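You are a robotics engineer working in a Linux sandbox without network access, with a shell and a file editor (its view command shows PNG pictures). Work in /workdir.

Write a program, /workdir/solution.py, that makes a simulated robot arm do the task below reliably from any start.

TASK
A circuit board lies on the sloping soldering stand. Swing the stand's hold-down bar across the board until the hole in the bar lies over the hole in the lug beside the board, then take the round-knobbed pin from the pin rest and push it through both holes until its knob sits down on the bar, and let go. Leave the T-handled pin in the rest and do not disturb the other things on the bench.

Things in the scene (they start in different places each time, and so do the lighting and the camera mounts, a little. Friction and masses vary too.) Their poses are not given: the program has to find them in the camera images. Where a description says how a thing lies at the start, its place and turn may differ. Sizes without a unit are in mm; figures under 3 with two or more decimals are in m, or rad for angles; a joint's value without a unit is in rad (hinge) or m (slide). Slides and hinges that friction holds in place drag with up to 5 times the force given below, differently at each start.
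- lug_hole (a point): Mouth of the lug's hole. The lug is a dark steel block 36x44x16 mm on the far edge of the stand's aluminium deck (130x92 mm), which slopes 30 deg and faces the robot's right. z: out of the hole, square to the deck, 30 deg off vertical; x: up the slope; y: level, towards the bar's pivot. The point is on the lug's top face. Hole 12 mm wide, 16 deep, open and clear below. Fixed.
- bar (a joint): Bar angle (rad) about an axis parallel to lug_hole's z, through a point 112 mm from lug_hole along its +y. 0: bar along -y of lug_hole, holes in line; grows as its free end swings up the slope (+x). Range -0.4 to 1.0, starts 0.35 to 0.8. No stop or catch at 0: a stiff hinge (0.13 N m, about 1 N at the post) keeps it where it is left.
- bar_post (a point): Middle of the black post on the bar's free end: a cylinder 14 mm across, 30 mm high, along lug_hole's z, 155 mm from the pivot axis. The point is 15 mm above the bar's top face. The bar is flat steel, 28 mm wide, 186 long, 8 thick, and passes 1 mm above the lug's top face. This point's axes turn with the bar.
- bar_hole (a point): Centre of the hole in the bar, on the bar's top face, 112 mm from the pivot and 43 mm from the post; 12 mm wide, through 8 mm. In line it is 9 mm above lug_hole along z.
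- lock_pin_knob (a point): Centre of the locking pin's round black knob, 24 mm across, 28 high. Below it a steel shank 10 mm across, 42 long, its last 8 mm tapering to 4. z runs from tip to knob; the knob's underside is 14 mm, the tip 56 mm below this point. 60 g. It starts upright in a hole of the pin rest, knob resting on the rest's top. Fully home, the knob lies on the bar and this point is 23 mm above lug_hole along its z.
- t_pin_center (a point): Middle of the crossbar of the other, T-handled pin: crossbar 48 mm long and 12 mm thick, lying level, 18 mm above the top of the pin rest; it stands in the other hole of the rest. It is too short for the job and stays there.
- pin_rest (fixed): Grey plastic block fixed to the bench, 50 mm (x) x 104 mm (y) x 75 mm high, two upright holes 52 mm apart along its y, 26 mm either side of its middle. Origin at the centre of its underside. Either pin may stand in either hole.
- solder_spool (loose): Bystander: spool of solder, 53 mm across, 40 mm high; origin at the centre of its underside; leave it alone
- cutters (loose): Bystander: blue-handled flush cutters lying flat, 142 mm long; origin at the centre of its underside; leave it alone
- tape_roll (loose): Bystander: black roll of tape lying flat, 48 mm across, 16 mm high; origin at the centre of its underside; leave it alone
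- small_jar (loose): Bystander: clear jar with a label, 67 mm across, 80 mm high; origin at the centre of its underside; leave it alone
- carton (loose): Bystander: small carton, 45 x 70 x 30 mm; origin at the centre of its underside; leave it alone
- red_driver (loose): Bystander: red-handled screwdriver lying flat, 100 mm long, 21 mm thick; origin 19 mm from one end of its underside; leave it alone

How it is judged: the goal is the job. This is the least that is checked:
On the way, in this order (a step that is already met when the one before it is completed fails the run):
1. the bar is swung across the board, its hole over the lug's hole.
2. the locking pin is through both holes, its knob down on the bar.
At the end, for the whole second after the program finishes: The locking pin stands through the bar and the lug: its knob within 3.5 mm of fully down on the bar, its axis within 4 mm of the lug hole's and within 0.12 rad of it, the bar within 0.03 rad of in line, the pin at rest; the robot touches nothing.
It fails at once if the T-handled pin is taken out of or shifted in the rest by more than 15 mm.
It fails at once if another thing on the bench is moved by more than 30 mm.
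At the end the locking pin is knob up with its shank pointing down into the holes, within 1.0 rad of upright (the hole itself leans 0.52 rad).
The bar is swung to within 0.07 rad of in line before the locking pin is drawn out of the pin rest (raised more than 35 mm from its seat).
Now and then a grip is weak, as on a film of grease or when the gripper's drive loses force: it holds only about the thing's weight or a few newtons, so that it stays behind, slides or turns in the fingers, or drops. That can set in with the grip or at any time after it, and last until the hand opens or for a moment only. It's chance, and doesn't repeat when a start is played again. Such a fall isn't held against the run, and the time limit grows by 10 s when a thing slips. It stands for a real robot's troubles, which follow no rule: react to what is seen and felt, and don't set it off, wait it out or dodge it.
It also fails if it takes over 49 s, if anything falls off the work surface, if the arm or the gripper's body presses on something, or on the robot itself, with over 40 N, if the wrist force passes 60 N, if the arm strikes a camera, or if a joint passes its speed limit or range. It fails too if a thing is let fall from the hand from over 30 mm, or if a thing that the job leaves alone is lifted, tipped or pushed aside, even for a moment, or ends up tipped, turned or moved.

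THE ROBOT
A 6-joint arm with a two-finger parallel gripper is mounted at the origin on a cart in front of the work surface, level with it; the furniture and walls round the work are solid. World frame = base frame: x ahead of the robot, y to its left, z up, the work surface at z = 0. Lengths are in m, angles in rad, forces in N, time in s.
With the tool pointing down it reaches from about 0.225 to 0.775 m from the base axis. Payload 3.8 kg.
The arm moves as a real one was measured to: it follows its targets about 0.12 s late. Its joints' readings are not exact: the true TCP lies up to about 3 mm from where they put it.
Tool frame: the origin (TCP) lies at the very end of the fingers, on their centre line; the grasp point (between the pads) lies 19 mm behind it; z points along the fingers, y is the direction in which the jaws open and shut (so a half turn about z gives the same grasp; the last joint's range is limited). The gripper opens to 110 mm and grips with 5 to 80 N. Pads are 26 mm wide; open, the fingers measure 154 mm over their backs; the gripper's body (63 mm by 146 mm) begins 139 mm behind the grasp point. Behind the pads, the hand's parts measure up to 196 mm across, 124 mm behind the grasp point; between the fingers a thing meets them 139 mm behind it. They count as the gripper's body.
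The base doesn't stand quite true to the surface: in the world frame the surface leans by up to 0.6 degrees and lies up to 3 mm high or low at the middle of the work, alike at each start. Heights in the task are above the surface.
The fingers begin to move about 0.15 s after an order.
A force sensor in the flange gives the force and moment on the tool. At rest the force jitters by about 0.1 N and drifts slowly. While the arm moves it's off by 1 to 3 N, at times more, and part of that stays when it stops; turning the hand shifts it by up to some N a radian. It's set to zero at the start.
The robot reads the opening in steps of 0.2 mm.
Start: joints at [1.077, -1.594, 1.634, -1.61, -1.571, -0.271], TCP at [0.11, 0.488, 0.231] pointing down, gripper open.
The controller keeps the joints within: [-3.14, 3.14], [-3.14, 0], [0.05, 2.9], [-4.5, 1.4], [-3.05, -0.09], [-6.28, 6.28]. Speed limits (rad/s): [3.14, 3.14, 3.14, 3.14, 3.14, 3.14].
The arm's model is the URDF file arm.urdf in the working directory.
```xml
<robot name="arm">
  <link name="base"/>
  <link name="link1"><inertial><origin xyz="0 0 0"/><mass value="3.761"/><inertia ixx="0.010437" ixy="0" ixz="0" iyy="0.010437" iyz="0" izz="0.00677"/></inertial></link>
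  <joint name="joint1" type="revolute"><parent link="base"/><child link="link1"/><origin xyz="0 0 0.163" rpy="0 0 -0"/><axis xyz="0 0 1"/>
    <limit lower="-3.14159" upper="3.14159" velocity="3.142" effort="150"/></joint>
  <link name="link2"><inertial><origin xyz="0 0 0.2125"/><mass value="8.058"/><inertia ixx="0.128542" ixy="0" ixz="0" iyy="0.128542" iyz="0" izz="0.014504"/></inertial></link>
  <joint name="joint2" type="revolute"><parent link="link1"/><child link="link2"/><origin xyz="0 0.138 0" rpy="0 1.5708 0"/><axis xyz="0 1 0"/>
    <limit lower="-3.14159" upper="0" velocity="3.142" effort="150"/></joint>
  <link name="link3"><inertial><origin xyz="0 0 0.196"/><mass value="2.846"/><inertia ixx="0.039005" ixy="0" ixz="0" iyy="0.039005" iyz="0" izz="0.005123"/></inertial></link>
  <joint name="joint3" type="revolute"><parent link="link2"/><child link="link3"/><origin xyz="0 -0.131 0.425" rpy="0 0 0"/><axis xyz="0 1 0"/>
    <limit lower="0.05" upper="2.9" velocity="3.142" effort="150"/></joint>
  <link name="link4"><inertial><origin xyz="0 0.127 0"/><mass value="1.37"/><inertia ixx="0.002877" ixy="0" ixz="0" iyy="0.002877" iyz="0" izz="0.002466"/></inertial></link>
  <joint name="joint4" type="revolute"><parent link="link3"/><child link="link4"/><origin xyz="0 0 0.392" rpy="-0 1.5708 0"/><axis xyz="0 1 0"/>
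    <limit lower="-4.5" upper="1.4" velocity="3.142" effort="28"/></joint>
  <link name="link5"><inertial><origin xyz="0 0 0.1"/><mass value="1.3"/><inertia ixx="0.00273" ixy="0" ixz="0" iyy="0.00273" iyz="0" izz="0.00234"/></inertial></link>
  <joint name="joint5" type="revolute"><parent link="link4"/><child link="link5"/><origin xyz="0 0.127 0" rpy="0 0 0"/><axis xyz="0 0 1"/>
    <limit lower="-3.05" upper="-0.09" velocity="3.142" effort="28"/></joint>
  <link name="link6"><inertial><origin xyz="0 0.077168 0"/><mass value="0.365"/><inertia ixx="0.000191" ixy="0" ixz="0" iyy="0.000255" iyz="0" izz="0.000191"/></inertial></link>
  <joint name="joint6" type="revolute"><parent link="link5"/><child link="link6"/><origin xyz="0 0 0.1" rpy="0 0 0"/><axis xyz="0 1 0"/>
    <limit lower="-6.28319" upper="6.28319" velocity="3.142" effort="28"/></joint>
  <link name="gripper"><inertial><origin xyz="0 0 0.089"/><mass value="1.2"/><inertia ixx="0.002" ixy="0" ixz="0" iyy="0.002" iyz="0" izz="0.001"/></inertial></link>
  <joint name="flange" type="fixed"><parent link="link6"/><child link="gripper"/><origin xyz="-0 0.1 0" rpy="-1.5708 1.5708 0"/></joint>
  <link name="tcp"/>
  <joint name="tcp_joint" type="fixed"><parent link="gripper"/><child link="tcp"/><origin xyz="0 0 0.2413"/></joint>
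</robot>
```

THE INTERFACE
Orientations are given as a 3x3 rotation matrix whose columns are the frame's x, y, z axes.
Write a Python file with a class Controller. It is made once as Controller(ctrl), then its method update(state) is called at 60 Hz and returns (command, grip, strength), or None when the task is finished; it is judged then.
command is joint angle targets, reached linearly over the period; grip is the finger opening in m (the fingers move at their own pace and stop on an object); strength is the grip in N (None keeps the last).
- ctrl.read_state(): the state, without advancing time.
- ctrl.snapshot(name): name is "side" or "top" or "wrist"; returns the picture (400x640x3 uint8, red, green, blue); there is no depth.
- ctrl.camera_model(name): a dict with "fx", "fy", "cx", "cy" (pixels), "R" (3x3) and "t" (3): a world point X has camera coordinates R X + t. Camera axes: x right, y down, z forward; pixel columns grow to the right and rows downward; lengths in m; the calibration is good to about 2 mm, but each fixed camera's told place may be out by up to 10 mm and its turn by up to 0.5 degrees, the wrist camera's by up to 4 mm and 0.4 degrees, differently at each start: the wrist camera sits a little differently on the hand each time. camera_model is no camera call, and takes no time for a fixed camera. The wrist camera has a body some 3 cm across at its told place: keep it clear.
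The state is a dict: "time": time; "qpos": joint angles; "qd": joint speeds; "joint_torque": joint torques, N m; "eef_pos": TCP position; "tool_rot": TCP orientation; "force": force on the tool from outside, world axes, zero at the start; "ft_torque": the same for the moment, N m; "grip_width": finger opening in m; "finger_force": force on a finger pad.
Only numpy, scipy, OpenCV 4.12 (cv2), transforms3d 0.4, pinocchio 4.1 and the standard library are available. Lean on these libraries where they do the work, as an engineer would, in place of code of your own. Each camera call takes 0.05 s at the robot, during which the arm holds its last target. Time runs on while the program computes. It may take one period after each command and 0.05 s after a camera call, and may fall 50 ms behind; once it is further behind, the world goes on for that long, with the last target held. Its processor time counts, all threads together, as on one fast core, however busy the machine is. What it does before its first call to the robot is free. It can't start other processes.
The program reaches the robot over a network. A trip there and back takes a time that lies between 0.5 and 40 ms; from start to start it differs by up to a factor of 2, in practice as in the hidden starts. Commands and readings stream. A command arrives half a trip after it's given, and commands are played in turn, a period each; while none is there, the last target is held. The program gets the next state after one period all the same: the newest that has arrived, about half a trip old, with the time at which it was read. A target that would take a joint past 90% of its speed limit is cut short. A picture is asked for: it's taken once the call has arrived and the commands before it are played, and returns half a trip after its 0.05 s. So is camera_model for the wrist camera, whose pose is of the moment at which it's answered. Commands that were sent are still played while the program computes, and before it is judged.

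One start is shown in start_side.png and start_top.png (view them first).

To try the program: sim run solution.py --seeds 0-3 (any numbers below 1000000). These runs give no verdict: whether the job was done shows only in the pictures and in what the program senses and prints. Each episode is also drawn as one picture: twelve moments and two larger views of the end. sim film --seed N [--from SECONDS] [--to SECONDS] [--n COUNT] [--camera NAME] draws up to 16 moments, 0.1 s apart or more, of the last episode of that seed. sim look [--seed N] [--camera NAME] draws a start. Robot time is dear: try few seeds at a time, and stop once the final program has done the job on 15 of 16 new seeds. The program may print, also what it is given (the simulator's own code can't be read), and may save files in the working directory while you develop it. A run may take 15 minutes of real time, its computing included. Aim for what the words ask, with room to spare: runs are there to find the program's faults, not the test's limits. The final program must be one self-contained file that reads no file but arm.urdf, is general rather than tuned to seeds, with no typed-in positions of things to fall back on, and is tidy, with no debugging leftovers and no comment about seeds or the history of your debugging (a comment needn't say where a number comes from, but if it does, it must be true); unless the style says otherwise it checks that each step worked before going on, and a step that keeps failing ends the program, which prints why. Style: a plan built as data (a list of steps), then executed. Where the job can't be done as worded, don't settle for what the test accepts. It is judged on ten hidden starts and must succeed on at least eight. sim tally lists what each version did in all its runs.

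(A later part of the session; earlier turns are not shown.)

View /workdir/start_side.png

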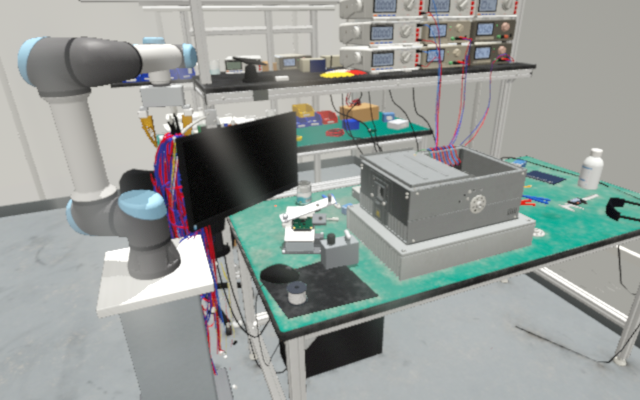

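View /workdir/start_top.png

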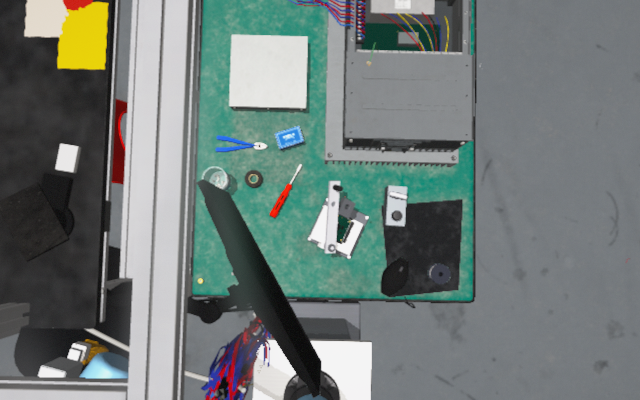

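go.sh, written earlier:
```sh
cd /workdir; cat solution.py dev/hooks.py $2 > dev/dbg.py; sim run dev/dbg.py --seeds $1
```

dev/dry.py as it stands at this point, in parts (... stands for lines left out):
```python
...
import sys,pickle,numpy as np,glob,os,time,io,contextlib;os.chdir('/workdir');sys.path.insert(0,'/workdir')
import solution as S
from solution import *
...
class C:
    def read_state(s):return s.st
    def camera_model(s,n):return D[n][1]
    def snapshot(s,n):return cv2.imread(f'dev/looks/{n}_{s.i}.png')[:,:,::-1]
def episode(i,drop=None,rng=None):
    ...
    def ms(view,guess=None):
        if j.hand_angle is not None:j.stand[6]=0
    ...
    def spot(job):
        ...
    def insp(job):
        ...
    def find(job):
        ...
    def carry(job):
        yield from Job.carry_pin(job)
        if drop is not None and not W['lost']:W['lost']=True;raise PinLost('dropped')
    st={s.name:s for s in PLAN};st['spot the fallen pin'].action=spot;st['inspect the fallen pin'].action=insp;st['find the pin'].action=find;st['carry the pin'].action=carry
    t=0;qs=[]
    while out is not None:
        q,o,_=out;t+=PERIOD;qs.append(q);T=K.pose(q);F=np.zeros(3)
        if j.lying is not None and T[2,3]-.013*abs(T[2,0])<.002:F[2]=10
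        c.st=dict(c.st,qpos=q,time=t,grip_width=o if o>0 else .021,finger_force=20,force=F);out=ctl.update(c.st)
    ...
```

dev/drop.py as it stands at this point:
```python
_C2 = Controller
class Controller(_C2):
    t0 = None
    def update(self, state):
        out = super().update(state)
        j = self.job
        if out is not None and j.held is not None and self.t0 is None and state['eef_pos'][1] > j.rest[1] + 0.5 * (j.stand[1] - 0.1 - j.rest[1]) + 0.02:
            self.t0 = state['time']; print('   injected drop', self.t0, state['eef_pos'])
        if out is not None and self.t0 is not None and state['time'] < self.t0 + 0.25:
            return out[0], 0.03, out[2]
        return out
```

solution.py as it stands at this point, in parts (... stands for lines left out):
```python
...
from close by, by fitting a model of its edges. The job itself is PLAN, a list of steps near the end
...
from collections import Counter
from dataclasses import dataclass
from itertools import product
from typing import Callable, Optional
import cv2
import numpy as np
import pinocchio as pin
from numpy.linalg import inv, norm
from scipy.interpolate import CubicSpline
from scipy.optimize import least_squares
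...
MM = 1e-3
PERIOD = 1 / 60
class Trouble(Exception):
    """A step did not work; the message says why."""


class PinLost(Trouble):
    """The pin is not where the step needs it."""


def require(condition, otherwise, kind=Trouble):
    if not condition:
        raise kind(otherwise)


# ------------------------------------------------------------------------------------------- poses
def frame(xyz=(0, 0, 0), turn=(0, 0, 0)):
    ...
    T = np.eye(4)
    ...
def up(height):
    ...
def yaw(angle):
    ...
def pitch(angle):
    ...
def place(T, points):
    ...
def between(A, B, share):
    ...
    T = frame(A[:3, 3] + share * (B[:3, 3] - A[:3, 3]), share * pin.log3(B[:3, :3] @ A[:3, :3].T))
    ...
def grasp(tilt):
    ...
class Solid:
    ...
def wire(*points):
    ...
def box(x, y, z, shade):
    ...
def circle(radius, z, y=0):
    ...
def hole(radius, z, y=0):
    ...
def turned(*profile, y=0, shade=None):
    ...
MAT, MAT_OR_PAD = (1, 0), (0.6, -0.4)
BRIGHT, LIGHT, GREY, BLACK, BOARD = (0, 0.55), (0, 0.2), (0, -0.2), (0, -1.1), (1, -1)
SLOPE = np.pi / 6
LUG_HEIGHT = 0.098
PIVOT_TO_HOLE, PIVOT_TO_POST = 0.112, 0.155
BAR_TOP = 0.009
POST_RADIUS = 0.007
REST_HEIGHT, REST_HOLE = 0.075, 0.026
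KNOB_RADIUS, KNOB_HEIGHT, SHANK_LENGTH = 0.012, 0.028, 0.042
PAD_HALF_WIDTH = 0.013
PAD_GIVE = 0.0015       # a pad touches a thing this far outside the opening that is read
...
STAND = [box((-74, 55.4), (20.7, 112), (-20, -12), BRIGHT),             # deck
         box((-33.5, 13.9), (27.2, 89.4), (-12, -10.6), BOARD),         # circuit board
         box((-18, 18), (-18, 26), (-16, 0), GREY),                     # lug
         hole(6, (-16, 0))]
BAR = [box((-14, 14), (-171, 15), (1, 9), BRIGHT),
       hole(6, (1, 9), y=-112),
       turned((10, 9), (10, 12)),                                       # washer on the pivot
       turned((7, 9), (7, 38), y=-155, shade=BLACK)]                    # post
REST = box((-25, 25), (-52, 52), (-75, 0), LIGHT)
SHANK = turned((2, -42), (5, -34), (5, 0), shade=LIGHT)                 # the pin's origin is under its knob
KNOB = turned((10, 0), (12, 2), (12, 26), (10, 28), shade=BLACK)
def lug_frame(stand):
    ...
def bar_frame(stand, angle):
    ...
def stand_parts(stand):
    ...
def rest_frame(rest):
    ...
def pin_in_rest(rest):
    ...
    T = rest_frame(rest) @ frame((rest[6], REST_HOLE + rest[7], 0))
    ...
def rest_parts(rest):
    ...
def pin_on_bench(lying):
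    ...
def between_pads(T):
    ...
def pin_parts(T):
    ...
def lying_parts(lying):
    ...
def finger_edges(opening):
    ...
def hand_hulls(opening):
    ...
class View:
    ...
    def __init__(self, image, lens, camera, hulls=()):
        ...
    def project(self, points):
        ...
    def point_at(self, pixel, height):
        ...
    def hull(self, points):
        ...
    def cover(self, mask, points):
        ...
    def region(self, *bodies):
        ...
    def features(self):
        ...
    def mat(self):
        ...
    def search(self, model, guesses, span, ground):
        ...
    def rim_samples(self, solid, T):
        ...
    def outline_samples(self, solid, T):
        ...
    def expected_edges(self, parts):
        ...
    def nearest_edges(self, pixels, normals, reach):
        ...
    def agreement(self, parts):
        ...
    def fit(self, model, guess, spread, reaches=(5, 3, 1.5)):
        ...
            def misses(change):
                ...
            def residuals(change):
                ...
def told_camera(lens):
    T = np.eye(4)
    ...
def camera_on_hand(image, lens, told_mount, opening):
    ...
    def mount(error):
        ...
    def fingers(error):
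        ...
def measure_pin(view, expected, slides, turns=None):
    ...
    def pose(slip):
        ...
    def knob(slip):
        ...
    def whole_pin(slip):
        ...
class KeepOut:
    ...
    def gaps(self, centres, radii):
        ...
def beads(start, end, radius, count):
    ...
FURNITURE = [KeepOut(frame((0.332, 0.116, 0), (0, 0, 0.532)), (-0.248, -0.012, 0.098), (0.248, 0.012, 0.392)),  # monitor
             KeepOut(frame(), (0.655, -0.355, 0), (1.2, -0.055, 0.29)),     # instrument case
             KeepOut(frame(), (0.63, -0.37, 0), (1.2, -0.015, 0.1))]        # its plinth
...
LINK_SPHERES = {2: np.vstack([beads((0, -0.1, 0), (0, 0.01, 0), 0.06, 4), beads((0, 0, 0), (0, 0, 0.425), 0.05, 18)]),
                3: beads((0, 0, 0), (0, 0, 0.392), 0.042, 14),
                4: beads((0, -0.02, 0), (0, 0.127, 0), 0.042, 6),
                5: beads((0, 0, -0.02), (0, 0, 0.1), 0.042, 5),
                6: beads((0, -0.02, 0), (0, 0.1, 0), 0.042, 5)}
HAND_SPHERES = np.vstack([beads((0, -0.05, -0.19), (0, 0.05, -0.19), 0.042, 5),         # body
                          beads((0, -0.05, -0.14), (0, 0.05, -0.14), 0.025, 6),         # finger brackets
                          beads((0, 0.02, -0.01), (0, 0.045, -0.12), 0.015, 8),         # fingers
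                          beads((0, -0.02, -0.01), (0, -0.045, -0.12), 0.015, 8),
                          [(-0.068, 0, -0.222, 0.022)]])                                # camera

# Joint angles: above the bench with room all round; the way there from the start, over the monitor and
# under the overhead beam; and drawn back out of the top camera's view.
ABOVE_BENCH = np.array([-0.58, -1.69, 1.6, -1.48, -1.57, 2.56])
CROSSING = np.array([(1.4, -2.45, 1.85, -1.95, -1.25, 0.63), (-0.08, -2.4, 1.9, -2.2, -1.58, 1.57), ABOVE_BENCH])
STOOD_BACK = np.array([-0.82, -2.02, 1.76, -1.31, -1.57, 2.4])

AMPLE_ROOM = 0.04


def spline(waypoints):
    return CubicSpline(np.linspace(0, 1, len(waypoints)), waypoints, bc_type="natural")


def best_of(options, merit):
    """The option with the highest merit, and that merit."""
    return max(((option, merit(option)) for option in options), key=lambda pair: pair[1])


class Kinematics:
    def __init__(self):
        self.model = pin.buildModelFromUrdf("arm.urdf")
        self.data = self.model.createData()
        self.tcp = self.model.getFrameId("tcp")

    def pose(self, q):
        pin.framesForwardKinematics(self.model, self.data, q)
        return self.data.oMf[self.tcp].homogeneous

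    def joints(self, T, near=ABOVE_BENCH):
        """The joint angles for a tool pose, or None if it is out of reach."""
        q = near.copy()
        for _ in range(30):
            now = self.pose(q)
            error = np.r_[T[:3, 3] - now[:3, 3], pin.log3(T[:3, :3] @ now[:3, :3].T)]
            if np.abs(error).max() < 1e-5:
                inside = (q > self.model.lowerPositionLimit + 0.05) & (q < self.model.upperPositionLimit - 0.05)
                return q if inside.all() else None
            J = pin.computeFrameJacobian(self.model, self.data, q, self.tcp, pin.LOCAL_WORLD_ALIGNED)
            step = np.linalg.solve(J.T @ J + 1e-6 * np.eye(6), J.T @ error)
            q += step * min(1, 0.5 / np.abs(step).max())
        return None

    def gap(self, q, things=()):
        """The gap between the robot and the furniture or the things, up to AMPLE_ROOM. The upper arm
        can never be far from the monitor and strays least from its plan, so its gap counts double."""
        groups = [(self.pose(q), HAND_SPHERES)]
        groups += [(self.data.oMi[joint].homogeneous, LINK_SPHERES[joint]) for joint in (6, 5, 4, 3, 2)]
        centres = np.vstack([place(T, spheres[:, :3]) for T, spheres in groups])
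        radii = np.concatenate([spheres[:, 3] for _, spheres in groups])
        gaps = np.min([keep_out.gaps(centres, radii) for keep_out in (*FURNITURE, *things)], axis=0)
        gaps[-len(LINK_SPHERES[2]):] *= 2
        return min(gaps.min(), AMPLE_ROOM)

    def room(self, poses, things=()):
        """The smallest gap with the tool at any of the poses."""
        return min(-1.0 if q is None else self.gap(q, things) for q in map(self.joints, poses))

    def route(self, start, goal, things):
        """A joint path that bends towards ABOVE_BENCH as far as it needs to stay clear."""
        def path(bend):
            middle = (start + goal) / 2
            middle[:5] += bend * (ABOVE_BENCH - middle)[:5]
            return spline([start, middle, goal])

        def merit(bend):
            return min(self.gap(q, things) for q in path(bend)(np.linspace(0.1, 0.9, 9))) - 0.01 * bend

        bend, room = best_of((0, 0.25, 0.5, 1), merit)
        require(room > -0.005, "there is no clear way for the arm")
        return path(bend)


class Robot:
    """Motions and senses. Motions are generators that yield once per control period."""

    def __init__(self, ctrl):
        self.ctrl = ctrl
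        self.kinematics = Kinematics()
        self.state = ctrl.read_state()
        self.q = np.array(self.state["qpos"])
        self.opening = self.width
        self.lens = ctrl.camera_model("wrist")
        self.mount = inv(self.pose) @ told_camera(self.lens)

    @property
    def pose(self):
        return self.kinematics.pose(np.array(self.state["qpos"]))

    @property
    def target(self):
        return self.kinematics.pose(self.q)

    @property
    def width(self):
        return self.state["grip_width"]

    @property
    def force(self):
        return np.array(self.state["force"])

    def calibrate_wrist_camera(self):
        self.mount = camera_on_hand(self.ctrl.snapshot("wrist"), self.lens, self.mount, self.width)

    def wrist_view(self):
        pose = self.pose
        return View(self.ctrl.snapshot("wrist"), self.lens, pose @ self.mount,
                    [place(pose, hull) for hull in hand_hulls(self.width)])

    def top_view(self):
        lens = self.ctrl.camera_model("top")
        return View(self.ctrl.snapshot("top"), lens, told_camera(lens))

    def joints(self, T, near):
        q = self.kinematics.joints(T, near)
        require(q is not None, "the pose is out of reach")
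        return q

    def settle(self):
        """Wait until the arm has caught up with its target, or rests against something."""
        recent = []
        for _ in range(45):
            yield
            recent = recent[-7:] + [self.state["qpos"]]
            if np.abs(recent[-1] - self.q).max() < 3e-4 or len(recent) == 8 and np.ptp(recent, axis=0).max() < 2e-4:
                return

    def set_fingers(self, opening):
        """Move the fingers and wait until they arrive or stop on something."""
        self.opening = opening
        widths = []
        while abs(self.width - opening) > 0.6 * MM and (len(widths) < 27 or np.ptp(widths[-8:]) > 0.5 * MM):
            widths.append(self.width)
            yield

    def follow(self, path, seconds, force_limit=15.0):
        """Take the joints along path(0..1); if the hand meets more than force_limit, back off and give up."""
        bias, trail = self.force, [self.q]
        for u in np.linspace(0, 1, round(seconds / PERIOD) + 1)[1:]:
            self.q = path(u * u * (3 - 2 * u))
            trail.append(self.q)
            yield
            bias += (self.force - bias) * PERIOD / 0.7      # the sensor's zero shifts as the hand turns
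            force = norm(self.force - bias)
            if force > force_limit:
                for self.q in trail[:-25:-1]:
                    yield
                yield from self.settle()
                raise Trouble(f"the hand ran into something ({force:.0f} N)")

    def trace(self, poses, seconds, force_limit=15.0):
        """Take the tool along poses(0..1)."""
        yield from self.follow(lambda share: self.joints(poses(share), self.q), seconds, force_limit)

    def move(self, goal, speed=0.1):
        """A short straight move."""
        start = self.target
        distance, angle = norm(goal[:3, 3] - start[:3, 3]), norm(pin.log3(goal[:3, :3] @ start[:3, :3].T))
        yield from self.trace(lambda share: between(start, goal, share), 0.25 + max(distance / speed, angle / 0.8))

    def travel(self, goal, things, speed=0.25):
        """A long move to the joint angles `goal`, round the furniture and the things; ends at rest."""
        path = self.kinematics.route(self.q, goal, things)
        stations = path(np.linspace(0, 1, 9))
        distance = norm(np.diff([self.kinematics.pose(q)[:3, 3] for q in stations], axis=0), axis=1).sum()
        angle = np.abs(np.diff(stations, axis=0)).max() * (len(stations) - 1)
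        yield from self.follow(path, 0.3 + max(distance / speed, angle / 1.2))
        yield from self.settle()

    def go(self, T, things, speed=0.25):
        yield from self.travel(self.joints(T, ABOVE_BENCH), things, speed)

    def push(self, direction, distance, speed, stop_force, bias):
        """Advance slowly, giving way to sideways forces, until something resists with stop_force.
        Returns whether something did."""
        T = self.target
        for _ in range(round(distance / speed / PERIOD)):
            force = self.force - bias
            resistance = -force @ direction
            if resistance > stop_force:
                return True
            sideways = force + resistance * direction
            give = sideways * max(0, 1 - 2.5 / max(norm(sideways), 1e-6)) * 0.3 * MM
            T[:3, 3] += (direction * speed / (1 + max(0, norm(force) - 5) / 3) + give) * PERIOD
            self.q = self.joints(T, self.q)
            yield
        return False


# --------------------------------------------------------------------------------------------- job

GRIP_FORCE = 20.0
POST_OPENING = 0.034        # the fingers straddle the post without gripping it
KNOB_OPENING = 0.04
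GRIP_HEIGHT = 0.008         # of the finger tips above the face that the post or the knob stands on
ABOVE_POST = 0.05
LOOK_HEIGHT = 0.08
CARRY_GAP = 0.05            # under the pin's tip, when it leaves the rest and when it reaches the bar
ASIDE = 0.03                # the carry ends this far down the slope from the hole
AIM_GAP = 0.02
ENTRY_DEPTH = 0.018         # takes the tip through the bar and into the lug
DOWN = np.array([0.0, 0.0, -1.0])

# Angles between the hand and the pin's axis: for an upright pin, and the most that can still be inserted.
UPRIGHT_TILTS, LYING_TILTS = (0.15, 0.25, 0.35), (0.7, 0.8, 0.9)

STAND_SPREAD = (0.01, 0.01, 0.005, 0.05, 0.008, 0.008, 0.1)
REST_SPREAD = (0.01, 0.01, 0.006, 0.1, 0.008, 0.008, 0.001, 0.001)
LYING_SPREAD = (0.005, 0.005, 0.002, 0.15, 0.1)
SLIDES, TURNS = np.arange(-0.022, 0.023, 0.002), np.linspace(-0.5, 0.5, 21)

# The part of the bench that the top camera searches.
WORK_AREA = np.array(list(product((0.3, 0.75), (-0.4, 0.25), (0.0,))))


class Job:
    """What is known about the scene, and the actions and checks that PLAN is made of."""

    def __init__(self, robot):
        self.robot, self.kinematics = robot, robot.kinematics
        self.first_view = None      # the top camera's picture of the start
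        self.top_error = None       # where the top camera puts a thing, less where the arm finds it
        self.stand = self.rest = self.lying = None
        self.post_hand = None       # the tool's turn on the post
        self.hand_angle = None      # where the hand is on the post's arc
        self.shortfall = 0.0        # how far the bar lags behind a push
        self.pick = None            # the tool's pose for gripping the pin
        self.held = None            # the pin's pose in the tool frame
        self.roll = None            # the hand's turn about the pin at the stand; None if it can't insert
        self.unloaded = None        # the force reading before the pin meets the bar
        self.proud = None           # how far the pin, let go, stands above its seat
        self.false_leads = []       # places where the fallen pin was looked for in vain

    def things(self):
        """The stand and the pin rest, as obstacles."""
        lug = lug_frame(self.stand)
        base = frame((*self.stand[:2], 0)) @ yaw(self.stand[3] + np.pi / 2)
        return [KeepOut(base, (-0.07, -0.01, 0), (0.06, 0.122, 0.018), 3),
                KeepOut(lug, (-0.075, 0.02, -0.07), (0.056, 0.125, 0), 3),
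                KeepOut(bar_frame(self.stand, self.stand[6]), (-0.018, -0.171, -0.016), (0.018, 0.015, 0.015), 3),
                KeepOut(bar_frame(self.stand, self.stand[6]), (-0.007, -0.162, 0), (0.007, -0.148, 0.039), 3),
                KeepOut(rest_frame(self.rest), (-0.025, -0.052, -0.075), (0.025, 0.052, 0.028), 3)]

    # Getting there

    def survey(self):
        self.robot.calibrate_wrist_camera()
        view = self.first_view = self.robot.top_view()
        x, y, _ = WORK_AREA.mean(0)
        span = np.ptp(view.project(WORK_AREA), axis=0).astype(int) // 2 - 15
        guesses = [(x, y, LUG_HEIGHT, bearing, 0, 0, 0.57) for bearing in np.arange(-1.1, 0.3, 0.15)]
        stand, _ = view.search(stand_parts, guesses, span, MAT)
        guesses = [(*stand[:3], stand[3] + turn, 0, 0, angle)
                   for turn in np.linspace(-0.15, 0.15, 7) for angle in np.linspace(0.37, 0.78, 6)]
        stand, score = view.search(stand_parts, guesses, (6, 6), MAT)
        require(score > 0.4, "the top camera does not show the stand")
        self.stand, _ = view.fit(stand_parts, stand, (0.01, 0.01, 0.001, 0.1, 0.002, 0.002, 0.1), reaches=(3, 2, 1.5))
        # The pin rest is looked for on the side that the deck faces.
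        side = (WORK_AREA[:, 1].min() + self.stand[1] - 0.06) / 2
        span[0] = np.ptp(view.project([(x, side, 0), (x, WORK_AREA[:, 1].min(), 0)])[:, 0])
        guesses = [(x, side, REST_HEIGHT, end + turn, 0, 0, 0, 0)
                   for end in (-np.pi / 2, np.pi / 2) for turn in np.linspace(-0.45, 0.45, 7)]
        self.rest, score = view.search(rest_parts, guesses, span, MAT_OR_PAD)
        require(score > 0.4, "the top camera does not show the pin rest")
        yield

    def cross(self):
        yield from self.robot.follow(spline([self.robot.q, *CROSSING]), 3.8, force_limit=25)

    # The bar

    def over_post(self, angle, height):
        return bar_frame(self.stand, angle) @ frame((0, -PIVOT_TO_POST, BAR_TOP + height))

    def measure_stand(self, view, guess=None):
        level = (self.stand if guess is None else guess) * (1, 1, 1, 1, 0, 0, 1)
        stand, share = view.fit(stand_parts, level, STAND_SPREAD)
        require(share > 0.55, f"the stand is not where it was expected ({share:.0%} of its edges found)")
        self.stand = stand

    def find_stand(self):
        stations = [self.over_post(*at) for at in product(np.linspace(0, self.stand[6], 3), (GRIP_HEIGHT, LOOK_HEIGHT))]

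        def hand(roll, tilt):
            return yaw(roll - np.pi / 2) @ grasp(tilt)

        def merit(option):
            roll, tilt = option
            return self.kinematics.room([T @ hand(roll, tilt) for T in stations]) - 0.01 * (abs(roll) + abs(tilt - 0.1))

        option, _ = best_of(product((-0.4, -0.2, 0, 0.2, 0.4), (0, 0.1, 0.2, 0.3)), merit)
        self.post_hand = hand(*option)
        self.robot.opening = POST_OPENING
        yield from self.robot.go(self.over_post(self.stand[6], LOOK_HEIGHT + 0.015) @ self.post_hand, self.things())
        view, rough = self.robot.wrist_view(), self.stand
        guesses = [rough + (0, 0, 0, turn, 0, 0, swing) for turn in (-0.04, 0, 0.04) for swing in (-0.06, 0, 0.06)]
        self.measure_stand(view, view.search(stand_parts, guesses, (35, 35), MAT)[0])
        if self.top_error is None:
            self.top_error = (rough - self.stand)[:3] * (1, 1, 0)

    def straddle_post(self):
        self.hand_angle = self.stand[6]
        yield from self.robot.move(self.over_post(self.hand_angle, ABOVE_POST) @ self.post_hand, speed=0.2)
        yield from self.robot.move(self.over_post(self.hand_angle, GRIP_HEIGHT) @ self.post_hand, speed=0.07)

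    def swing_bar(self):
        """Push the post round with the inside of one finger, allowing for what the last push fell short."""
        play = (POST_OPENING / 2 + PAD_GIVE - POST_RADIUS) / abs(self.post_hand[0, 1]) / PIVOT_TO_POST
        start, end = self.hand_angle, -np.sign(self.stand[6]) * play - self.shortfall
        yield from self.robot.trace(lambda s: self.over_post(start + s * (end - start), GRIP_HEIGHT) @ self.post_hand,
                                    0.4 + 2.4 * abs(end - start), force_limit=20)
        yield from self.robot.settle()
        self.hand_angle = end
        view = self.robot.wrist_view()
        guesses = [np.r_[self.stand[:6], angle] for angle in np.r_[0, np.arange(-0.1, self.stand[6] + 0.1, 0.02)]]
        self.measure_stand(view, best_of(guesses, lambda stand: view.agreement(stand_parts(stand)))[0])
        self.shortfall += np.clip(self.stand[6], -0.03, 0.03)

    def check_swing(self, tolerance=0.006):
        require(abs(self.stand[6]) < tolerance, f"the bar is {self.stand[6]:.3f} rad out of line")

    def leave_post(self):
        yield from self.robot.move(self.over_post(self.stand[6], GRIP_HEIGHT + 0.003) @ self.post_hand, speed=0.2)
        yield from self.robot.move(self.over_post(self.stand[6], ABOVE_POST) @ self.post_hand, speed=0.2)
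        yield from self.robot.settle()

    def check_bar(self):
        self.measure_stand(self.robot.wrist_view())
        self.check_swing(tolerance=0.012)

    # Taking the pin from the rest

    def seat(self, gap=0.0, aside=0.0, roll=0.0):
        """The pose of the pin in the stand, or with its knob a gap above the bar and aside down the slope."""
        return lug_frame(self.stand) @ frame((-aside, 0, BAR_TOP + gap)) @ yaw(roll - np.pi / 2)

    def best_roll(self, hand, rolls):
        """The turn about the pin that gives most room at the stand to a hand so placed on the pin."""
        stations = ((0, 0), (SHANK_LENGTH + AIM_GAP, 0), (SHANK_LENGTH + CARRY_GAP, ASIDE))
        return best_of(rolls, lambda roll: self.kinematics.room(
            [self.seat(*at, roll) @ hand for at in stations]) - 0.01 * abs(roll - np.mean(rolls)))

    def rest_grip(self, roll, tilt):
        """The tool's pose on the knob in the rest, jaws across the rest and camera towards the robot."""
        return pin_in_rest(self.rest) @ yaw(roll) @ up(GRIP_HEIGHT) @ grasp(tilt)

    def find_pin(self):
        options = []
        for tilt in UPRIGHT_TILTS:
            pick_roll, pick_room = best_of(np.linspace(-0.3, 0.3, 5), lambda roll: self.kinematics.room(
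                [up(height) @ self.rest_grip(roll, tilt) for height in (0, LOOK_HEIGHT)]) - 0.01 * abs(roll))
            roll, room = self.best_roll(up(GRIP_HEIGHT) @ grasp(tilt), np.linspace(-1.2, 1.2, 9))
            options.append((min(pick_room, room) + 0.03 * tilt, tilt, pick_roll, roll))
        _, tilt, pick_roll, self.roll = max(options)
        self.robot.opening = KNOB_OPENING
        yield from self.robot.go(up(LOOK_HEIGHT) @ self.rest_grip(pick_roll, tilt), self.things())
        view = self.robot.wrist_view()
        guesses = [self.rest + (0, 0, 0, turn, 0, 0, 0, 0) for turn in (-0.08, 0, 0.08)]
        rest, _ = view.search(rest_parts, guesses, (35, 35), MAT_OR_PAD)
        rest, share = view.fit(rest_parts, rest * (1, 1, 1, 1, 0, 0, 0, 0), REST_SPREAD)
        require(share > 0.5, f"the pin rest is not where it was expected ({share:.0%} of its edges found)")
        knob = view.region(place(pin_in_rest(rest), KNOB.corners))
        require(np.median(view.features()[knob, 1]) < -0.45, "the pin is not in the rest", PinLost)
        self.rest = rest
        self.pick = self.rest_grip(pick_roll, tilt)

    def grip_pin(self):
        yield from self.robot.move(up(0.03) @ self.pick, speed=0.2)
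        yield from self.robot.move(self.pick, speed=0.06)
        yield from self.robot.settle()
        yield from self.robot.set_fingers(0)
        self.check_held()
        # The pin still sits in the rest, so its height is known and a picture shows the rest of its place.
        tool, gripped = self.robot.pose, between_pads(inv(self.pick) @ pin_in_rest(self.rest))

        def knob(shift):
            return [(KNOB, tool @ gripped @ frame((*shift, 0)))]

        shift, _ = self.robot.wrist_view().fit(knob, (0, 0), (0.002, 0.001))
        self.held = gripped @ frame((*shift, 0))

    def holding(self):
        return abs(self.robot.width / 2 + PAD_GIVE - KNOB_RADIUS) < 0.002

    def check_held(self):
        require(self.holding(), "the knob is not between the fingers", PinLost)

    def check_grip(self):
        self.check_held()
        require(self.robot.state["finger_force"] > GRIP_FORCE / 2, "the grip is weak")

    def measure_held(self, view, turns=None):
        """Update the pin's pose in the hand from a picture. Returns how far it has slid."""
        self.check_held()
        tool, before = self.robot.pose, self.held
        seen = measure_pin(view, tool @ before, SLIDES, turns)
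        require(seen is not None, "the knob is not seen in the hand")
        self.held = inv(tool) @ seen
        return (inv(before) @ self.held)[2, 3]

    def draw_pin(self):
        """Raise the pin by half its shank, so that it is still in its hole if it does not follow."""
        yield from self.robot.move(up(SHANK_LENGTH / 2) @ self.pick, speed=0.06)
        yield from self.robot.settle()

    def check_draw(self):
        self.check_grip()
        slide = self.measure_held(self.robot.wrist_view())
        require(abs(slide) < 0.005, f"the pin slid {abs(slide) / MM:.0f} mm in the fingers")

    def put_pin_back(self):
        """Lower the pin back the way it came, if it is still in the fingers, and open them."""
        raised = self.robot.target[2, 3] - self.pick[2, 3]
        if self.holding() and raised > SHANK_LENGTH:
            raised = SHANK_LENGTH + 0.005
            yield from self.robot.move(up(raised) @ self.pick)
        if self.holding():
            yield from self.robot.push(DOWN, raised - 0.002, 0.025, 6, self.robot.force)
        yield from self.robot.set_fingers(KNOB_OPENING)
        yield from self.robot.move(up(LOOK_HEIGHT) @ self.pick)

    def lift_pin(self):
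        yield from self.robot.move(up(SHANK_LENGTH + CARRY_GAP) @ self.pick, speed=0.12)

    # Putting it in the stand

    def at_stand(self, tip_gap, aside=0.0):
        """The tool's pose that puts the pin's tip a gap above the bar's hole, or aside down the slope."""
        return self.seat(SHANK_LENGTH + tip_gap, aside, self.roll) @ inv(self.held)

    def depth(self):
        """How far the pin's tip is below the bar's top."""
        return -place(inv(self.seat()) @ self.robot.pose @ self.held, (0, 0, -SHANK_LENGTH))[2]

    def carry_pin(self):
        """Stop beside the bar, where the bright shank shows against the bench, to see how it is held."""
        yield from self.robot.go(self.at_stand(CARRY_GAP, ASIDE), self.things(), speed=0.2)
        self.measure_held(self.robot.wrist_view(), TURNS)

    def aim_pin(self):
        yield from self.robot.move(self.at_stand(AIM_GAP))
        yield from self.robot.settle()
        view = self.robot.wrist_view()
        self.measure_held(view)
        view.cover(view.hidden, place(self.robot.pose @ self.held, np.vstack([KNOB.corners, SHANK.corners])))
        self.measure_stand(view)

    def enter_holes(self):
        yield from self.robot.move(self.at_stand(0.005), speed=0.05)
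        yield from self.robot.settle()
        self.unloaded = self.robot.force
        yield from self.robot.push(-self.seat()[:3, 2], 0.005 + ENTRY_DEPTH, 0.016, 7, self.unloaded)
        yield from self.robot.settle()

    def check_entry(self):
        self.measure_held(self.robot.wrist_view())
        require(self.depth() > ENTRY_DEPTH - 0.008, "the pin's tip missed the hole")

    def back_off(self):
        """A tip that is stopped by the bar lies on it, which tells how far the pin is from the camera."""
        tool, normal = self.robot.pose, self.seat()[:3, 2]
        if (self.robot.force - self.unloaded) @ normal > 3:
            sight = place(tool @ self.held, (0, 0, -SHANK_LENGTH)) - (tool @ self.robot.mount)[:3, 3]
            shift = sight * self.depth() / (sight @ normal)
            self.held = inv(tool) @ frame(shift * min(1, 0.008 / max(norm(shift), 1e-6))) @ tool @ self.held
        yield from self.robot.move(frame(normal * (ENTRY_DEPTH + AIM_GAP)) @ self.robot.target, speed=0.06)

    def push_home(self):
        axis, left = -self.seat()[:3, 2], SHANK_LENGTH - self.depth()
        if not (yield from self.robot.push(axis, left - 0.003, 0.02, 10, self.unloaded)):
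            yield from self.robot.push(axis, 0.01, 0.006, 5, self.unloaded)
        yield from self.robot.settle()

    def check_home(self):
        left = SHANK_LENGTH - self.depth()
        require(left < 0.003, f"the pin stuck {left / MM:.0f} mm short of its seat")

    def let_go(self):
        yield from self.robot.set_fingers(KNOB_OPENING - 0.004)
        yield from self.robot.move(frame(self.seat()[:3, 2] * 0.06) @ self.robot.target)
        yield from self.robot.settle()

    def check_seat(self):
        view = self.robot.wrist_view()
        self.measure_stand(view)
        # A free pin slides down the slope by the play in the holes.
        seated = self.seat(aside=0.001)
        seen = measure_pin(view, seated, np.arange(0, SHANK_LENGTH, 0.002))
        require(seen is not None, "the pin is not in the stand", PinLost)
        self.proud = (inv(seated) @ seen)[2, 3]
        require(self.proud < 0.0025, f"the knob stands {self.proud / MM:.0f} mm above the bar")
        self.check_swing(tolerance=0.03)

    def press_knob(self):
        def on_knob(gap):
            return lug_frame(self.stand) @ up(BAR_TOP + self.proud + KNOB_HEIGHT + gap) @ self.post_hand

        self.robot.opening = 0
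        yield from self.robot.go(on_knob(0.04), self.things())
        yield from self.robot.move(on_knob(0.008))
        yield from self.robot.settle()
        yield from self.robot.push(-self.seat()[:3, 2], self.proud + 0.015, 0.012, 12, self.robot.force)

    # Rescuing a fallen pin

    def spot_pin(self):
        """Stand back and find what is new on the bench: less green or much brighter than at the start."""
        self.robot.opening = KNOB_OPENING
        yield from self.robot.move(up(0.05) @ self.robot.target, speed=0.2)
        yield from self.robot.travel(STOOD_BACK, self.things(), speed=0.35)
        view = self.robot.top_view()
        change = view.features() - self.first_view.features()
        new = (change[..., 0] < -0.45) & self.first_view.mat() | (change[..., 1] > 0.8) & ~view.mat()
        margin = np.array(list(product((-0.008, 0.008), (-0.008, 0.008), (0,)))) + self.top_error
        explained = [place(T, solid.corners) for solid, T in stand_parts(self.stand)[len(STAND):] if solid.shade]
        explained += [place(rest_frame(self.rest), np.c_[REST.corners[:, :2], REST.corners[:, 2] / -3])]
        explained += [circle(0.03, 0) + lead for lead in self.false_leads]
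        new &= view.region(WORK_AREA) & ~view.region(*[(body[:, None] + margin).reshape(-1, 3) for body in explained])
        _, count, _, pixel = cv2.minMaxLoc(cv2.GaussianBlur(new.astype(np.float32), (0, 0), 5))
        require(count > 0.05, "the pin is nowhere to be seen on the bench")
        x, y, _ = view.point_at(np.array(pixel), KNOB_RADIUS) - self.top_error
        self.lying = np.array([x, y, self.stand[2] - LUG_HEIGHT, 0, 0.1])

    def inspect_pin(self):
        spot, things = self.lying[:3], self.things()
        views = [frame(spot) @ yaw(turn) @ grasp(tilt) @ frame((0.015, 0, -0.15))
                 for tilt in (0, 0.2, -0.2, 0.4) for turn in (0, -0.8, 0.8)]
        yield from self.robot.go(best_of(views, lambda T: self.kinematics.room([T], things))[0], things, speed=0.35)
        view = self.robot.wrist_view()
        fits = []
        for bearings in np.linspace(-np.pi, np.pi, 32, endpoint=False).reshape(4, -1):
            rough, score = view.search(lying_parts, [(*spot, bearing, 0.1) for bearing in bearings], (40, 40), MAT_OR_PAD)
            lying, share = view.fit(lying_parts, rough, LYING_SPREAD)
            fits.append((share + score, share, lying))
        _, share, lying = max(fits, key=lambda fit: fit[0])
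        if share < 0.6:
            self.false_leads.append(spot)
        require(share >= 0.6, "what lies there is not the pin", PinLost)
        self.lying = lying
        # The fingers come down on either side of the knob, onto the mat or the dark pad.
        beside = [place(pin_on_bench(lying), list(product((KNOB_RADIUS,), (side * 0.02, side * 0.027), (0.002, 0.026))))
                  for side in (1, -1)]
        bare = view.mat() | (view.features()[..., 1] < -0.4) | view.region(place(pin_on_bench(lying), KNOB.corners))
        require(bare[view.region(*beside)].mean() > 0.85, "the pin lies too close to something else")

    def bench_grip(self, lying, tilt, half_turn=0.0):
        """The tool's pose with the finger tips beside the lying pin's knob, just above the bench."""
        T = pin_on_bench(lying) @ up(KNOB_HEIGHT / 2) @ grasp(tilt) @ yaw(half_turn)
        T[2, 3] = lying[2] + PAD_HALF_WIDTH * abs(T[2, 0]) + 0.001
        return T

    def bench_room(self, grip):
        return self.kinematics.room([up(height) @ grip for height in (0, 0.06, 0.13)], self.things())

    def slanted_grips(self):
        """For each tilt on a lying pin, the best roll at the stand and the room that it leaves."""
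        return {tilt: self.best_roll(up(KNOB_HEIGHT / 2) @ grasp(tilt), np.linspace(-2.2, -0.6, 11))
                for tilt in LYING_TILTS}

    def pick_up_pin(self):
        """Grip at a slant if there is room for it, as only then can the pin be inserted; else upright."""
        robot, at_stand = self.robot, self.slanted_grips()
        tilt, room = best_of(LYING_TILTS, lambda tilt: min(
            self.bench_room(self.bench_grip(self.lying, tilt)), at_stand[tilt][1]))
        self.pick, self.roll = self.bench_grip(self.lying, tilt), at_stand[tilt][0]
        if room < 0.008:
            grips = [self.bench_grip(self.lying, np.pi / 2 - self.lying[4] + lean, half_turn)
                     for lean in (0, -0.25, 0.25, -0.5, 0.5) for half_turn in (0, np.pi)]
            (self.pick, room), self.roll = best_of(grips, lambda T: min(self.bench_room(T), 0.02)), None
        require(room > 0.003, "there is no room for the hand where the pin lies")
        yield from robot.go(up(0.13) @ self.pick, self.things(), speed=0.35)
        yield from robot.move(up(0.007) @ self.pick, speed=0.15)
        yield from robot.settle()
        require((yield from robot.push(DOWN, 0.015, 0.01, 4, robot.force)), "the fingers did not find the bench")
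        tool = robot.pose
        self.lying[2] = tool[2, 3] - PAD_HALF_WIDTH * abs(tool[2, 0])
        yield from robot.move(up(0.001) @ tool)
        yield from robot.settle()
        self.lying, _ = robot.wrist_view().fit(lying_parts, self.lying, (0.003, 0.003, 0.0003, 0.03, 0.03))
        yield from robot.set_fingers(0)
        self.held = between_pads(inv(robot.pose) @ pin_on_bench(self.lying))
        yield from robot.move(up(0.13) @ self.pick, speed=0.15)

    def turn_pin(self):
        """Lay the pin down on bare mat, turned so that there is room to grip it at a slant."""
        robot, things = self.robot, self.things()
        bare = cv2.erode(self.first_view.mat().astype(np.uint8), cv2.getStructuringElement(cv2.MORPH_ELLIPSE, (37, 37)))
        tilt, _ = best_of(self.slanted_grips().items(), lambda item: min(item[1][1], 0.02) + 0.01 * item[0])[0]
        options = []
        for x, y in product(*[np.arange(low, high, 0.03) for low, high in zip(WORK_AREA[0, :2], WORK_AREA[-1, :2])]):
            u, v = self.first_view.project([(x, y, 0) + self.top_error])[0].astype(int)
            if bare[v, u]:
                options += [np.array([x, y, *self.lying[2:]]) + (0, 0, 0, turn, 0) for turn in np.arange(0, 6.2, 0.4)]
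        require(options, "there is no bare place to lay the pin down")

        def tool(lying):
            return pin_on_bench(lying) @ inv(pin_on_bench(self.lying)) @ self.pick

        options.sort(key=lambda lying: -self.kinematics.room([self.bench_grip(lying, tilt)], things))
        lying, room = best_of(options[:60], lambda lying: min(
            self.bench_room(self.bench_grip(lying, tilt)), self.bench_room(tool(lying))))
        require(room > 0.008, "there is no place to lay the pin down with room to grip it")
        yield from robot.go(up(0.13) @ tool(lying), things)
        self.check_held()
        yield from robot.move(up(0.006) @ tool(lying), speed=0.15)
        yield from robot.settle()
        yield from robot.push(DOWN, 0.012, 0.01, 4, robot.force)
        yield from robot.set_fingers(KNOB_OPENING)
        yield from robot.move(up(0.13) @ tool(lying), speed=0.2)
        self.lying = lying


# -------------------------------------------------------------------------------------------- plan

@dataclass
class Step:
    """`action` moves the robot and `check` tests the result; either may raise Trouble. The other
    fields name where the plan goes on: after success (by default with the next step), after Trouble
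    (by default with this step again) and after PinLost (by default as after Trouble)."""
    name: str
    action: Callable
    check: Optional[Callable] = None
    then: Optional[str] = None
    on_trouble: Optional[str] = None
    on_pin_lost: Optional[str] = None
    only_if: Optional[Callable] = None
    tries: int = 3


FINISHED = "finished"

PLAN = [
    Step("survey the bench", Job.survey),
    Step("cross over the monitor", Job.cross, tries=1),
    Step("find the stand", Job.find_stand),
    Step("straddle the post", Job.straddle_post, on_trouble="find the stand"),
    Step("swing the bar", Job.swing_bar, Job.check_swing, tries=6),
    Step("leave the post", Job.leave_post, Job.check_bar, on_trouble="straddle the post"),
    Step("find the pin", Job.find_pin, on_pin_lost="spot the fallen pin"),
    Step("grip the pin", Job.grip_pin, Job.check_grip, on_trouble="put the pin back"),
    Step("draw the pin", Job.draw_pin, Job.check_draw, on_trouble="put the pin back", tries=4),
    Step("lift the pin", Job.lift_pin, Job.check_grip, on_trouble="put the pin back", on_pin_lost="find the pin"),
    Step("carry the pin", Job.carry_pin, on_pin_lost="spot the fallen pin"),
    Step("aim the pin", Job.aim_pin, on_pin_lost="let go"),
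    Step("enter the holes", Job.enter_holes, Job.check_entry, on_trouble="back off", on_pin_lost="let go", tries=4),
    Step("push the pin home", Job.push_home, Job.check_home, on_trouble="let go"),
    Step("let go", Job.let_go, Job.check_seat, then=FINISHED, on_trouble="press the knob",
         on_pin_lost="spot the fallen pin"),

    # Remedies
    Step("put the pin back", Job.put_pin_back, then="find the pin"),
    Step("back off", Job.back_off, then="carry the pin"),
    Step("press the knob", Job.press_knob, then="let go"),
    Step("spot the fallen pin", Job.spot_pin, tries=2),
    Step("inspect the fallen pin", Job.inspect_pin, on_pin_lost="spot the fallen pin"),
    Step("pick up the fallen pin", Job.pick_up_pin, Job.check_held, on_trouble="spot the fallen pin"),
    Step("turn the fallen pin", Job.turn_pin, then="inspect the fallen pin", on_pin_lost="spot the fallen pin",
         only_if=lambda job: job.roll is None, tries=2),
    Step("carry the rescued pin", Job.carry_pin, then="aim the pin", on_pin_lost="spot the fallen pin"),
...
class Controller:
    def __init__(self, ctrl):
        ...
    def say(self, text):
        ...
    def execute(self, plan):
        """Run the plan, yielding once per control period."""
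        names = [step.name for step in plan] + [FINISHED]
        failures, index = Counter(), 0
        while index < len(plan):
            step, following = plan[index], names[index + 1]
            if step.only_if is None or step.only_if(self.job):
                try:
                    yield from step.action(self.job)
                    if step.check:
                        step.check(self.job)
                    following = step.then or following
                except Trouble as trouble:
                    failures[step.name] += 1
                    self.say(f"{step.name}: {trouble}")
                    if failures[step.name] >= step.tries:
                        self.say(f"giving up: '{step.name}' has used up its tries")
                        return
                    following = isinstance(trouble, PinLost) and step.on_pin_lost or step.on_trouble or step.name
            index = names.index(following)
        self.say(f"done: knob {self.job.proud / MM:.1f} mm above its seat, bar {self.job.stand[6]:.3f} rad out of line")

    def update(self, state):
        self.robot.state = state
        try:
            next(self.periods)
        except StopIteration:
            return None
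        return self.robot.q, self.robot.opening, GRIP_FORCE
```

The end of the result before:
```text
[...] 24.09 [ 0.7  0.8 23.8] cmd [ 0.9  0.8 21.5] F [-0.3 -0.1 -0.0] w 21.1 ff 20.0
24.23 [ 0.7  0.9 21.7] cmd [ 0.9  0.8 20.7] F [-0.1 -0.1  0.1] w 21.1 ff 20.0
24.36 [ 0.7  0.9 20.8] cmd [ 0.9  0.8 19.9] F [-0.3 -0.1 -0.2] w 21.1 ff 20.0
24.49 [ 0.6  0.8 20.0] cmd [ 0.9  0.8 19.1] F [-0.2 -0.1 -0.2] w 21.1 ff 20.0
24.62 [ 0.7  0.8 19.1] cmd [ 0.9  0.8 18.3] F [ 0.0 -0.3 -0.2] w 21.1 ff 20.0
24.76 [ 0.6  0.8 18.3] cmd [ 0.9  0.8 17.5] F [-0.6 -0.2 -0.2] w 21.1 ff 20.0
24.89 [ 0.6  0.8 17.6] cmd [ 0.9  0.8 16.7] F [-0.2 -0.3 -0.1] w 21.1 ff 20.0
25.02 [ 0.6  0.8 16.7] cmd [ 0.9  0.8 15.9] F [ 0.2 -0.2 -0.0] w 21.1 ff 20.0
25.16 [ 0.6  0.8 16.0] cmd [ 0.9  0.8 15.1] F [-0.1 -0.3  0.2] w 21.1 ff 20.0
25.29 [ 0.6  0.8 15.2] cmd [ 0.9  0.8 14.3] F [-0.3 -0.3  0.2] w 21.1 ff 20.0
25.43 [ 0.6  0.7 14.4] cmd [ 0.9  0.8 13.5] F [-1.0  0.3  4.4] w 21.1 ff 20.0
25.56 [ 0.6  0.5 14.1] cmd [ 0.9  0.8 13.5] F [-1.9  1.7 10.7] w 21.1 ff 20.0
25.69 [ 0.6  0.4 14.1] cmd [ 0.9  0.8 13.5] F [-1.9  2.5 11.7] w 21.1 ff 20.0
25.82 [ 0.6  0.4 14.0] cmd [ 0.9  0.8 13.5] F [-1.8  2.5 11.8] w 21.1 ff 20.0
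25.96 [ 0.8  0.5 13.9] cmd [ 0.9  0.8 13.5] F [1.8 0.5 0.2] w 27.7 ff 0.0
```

```bash
cd /workdir; python3 - <<'E'
s=open('solution.py').read()
def rep(a,b):
    global s
    assert s.count(a)==1,(s.count(a),a)
    s=s.replace(a,b)
def cut(a,b,new):
    global s
    i=s.index(a);j=s.index(b,i);s=s[:i]+new+s[j:]
rep('''def require(''','''class DeadEnd(Trouble):
    """Trying again would not help."""


def require(''')
cut("    def straddle_post","    def check_swing",'''    def hand_angle(self):
        """Where the hand is on the post's arc."""
        x, y, _ = place(inv(bar_frame(self.stand, 0)), self.robot.target[:3, 3])
        return np.arctan2(x, -y)

    def straddle_post(self):
        yield from self.robot.move(self.over_post(self.stand[6], ABOVE_POST) @ self.post_hand, speed=0.2)
        yield from self.robot.move(self.over_post(self.stand[6], GRIP_HEIGHT) @ self.post_hand, speed=0.07)

    def swing_bar(self):
        """Push the post round with the inside of one finger, allowing for how far it lagged the last push."""
        play = (POST_OPENING / 2 + PAD_GIVE - POST_RADIUS) / abs(self.post_hand[0, 1]) / PIVOT_TO_POST
        lead = np.copysign(play, self.stand[6])
        start, end = self.hand_angle(), -lead - self.lag
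        yield from self.robot.trace(lambda s: self.over_post(start + s * (end - start), GRIP_HEIGHT) @ self.post_hand,
                                    0.4 + 2.4 * abs(end - start), force_limit=20)
        yield from self.robot.settle()
        view = self.robot.wrist_view()
        guesses = [np.r_[self.stand[:6], angle] for angle in np.arange(-0.1, max(self.stand[6], 0) + 0.1, 0.02)]
        self.measure_stand(view, best_of(guesses, lambda stand: view.agreement(stand_parts(stand)))[0])
        self.lag = np.clip(self.stand[6] - self.hand_angle() - lead, -0.03, 0.03)

''')
cut("        self.hand_angle = None ","        self.pick = None",'''        self.lag = 0.0              # how far the bar stays behind where a push should put it
''')
cut("    def holding(self)","    def draw_pin",'''    def holding(self):
        return KNOB_RADIUS < self.robot.width < 2 * KNOB_RADIUS + 0.002

    def check_held(self):
        require(self.holding(), "the knob is not between the fingers", PinLost)

    def check_grip(self):
        self.check_held()
        require(self.robot.strength == GRIP_FORCE, "the grip has gone weak")

    def measure_held(self, view, turns=None):
        """Update the pin's pose in the hand, if the picture shows that it has moved. Returns how far it slid."""
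        self.check_held()
        tool = self.robot.pose
        seen = measure_pin(view, tool @ self.held, SLIDES, turns)
        require(seen is not None, "the knob is not seen in the hand")
        slip = inv(tool @ self.held) @ seen
        if norm(place(slip, (0, 0, -SHANK_LENGTH)) - (0, 0, -SHANK_LENGTH)) > 0.0015:
            self.held = self.held @ slip
        return slip[2, 3]

''')
cut("    def carry_pin","    def check_entry",'''    def carry_pin(self):
        """Stop beside the bar, where the bright shank shows against the bench, and measure pin and hole."""
        yield from self.robot.go(self.at_stand(CARRY_GAP, ASIDE), self.things(), speed=0.2)
        view = self.robot.wrist_view()
        self.measure_held(view, TURNS)
        view.cover(view.hidden, place(self.robot.pose @ self.held, np.vstack([KNOB.corners, SHANK.corners])))
        self.measure_stand(view)

    def enter_holes(self):
        self.unloaded = self.robot.force
        yield from self.robot.move(self.at_stand(AIM_GAP))
        self.check_held()
        yield from self.robot.push(-self.seat()[:3, 2], AIM_GAP + ENTRY_DEPTH, 0.018, 7, self.unloaded)
        yield from self.robot.settle()

''')
rep("AIM_GAP = 0.02\n","AIM_GAP = 0.008             # under the tip, when the slow push begins\n")
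rep("normal * (ENTRY_DEPTH + AIM_GAP)","normal * (ENTRY_DEPTH + 2 * AIM_GAP)")
rep("stations = ((0, 0), (SHANK_LENGTH + AIM_GAP, 0), (SHANK_LENGTH + CARRY_GAP, ASIDE))","stations = ((0, 0), (KNOB_CLEAR, 0), (SHANK_LENGTH + CARRY_GAP, ASIDE))")
rep("self.seat()[:3, 2] * 0.06","self.seat()[:3, 2] * KNOB_CLEAR")
rep("ENTRY_DEPTH = 0.018 ","KNOB_CLEAR = 0.055          # how far the hand draws back from the seated knob\nENTRY_DEPTH = 0.018 ")
cut("    def push_home","    def let_go",'''    def push_home(self):
        axis, left = -self.seat()[:3, 2], SHANK_LENGTH - self.depth()
        stopped = yield from self.robot.push(axis, left - 0.003, 0.02, 10, self.unloaded)
        if not stopped:
            stopped = yield from self.robot.push(axis, 0.01, 0.006, 5, self.unloaded)
        yield from self.robot.settle()
        require(stopped, "the knob was not felt to meet the bar")

    def check_home(self):
        left = SHANK_LENGTH - self.depth()
        require(left < 0.004, f"the pin stuck {left / MM:.0f} mm short of its seat")

''')
rep('''    Step("aim the pin", Job.aim_pin, on_pin_lost="let go"),
''','')
rep('then="aim the pin"','then="enter the holes"')
for m in('"the pin lies too close to something else"','"there is no room for the hand where the pin lies"','"there is no bare place to lay the pin down"','"there is no place to lay the pin down with room to grip it"','"there is no clear way for the arm"'):
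    rep(m+")",m+", DeadEnd)")
rep('''                    if failures[step.name] >= step.tries:
                        self.say(f"giving up: '{step.name}' has used up its tries")
''','''                    if isinstance(trouble, DeadEnd) or failures[step.name] >= step.tries:
                        self.say(f"giving up on '{step.name}' after {failures[step.name]} failed tries")
''')
rep('''        self.opening = self.width
''','''        self.opening, self.strength = self.width, GRIP_FORCE
        self.gripping = False
''')
rep('''    def calibrate_wrist_camera''','''    def sense(self, state):
        """Take in a new state. If a grip's force falls away, squeeze harder until the hand opens."""
        self.state = state
        if self.opening > 0:
            self.gripping, self.strength = False, GRIP_FORCE
        elif self.gripping and state["finger_force"] < GRIP_FORCE / 2:
            self.strength = HARD_GRIP_FORCE

    def calibrate_wrist_camera''')
rep('''            widths.append(self.width)
            yield
''','''            widths.append(self.width)
            yield

    def grip(self):
        yield from self.set_fingers(0)
        self.gripping = True
        yield
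''')
s=s.replace("yield from self.robot.set_fingers(0)\n","yield from self.robot.grip()\n").replace("yield from robot.set_fingers(0)\n","yield from robot.grip()\n")
rep("GRIP_FORCE = 20.0\n","")
rep("AMPLE_ROOM = 0.04\n","AMPLE_ROOM = 0.04\nGRIP_FORCE, HARD_GRIP_FORCE = 20.0, 50.0\n")
rep("        self.robot.state = state\n","        self.robot.sense(state)\n")
rep("self.robot.opening, GRIP_FORCE","self.robot.opening, self.robot.strength")
open('solution.py','w').write(s)
s=open('dev/dry.py').read()
s=s.replace("if j.hand_angle is not None:j.stand[6]=0","if j.top_error is not None:j.stand[6]=0").replace("if j.lying is not None and T[2,3]-.013*abs(T[2,0])<.002:F[2]=10","if j.lying is not None and T[2,3]-.013*abs(T[2,0])<.002:F[2]=10\n        if j.unloaded is not None and j.depth()>.042:F=j.seat()[:3,2]*10")
open('dev/dry.py','w').write(s)
s=open('dev/drop.py').read()
s=s.replace("0.5 * (j.stand[1] - 0.1 - j.rest[1]) + 0.02","0.045").replace("return out[0], 0.03, out[2]","return out[0], 0.03, out[2]")
open('dev/drop.py','w').write(s)
E
python3 dev/dry.py | awk '{print $NF, $0}' | cut -c1-110 | sort | awk '{print}' | grep -c done; bash dev/go.sh 8 dev/drop.py
```

```text
40
seed 8: ran (23.37 s, 0.45 s of it while the program computed)
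  peaks (forces smoothed over 0.04 s; joint_speed as a share of its limit): {'wrist_N': 4.48, 'joint_speed': 0.65}
  printed:
      0.0 > survey the bench
       t=0.0 view 0 fit fingers share 1.00 cpu 0.01 [2.6, 0.5, -0.0, 3.1, -3.3, 0.2]
       t=0.0 view 1 fit stand_parts share 0.94 cpu 0.02 [520.1, 37.6, 99.2, -278.5, -1.3, 1.7, 731.9]
      0.5 > cross over the monitor
      4.3 > find the stand
       view 2 search stand_parts 0.62 cpu 0.21 [0.524, 0.042, 0.099, -0.278, -0.001, 0.002, 0.732]
       t=5.8 view 2 fit stand_parts share 0.93 cpu 0.04 [523.9, 40.7, 101.4, -273.5, -2.0, -18.6, 742.0]
      5.8 > straddle the post
      7.3 > swing the bar
       t=10.0 view 3 fit stand_parts share 0.96 cpu 0.02 [521.7, 40.3, 100.6, -279.9, -12.6, -25.5, 7.1]
     10.0 s  swing the bar: the bar is 0.007 rad out of line
     10.0 > swing the bar
       t=10.7 view 4 fit stand_parts share 0.95 cpu 0.04 [521.6, 40.3, 100.7, -279.1, -11.0, -23.8, 2.3]
     10.7 > leave the post
       t=11.8 view 5 fit stand_parts share 0.98 cpu 0.04 [521.9, 40.2, 101.0, -279.0, -10.0, -25.4, 2.0]
     11.8 > find the pin
       view 6 search rest_parts 0.83 cpu 0.04 [0.516, -0.218, 0.075, 1.421, 0.0, 0.0, 0.0, 0.0]
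       t=13.4 view 6 fit rest_parts share 1.00 cpu 0.02 [513.0, -217.7, 80.8, 1423.9, -2.9, -8.5, 0.1, 0.2]
     13.4 > grip the pin
       t=15.3 view 7 fit knob share 1.00 cpu 0.00 [0.1, 0.3]
     15.3 > draw the pin
       t=16.2 view 8 fit knob share 0.84 cpu 0.01 [0.2, 0.1, -0.3, -2.1]
          held moved [0.0, -0.0, 0.0] turn 0.000 roll 0.0 tilt 0.25
     16.2 > lift the pin
     17.1 > carry the pin
       injected drop 17.575 [ 0.49008115 -0.17122682  0.17415733]
     18.6 s  carry the pin: the knob is not between the fingers
     18.6 > spot the fallen pin
     20.4 s  spot the fallen pin: the pin is nowhere to be seen on the bench
     20.4 > spot the fallen pin
     22.0 s  spot the fallen pin: the pin is nowhere to be seen on the bench
     22.0 s  giving up on 'spot the fallen pin' after 2 failed tries
       log dev/data/run_220157359.pkl
seed 8 drawn, picture: /workdir/pics/film_19_8.png
1 run
```

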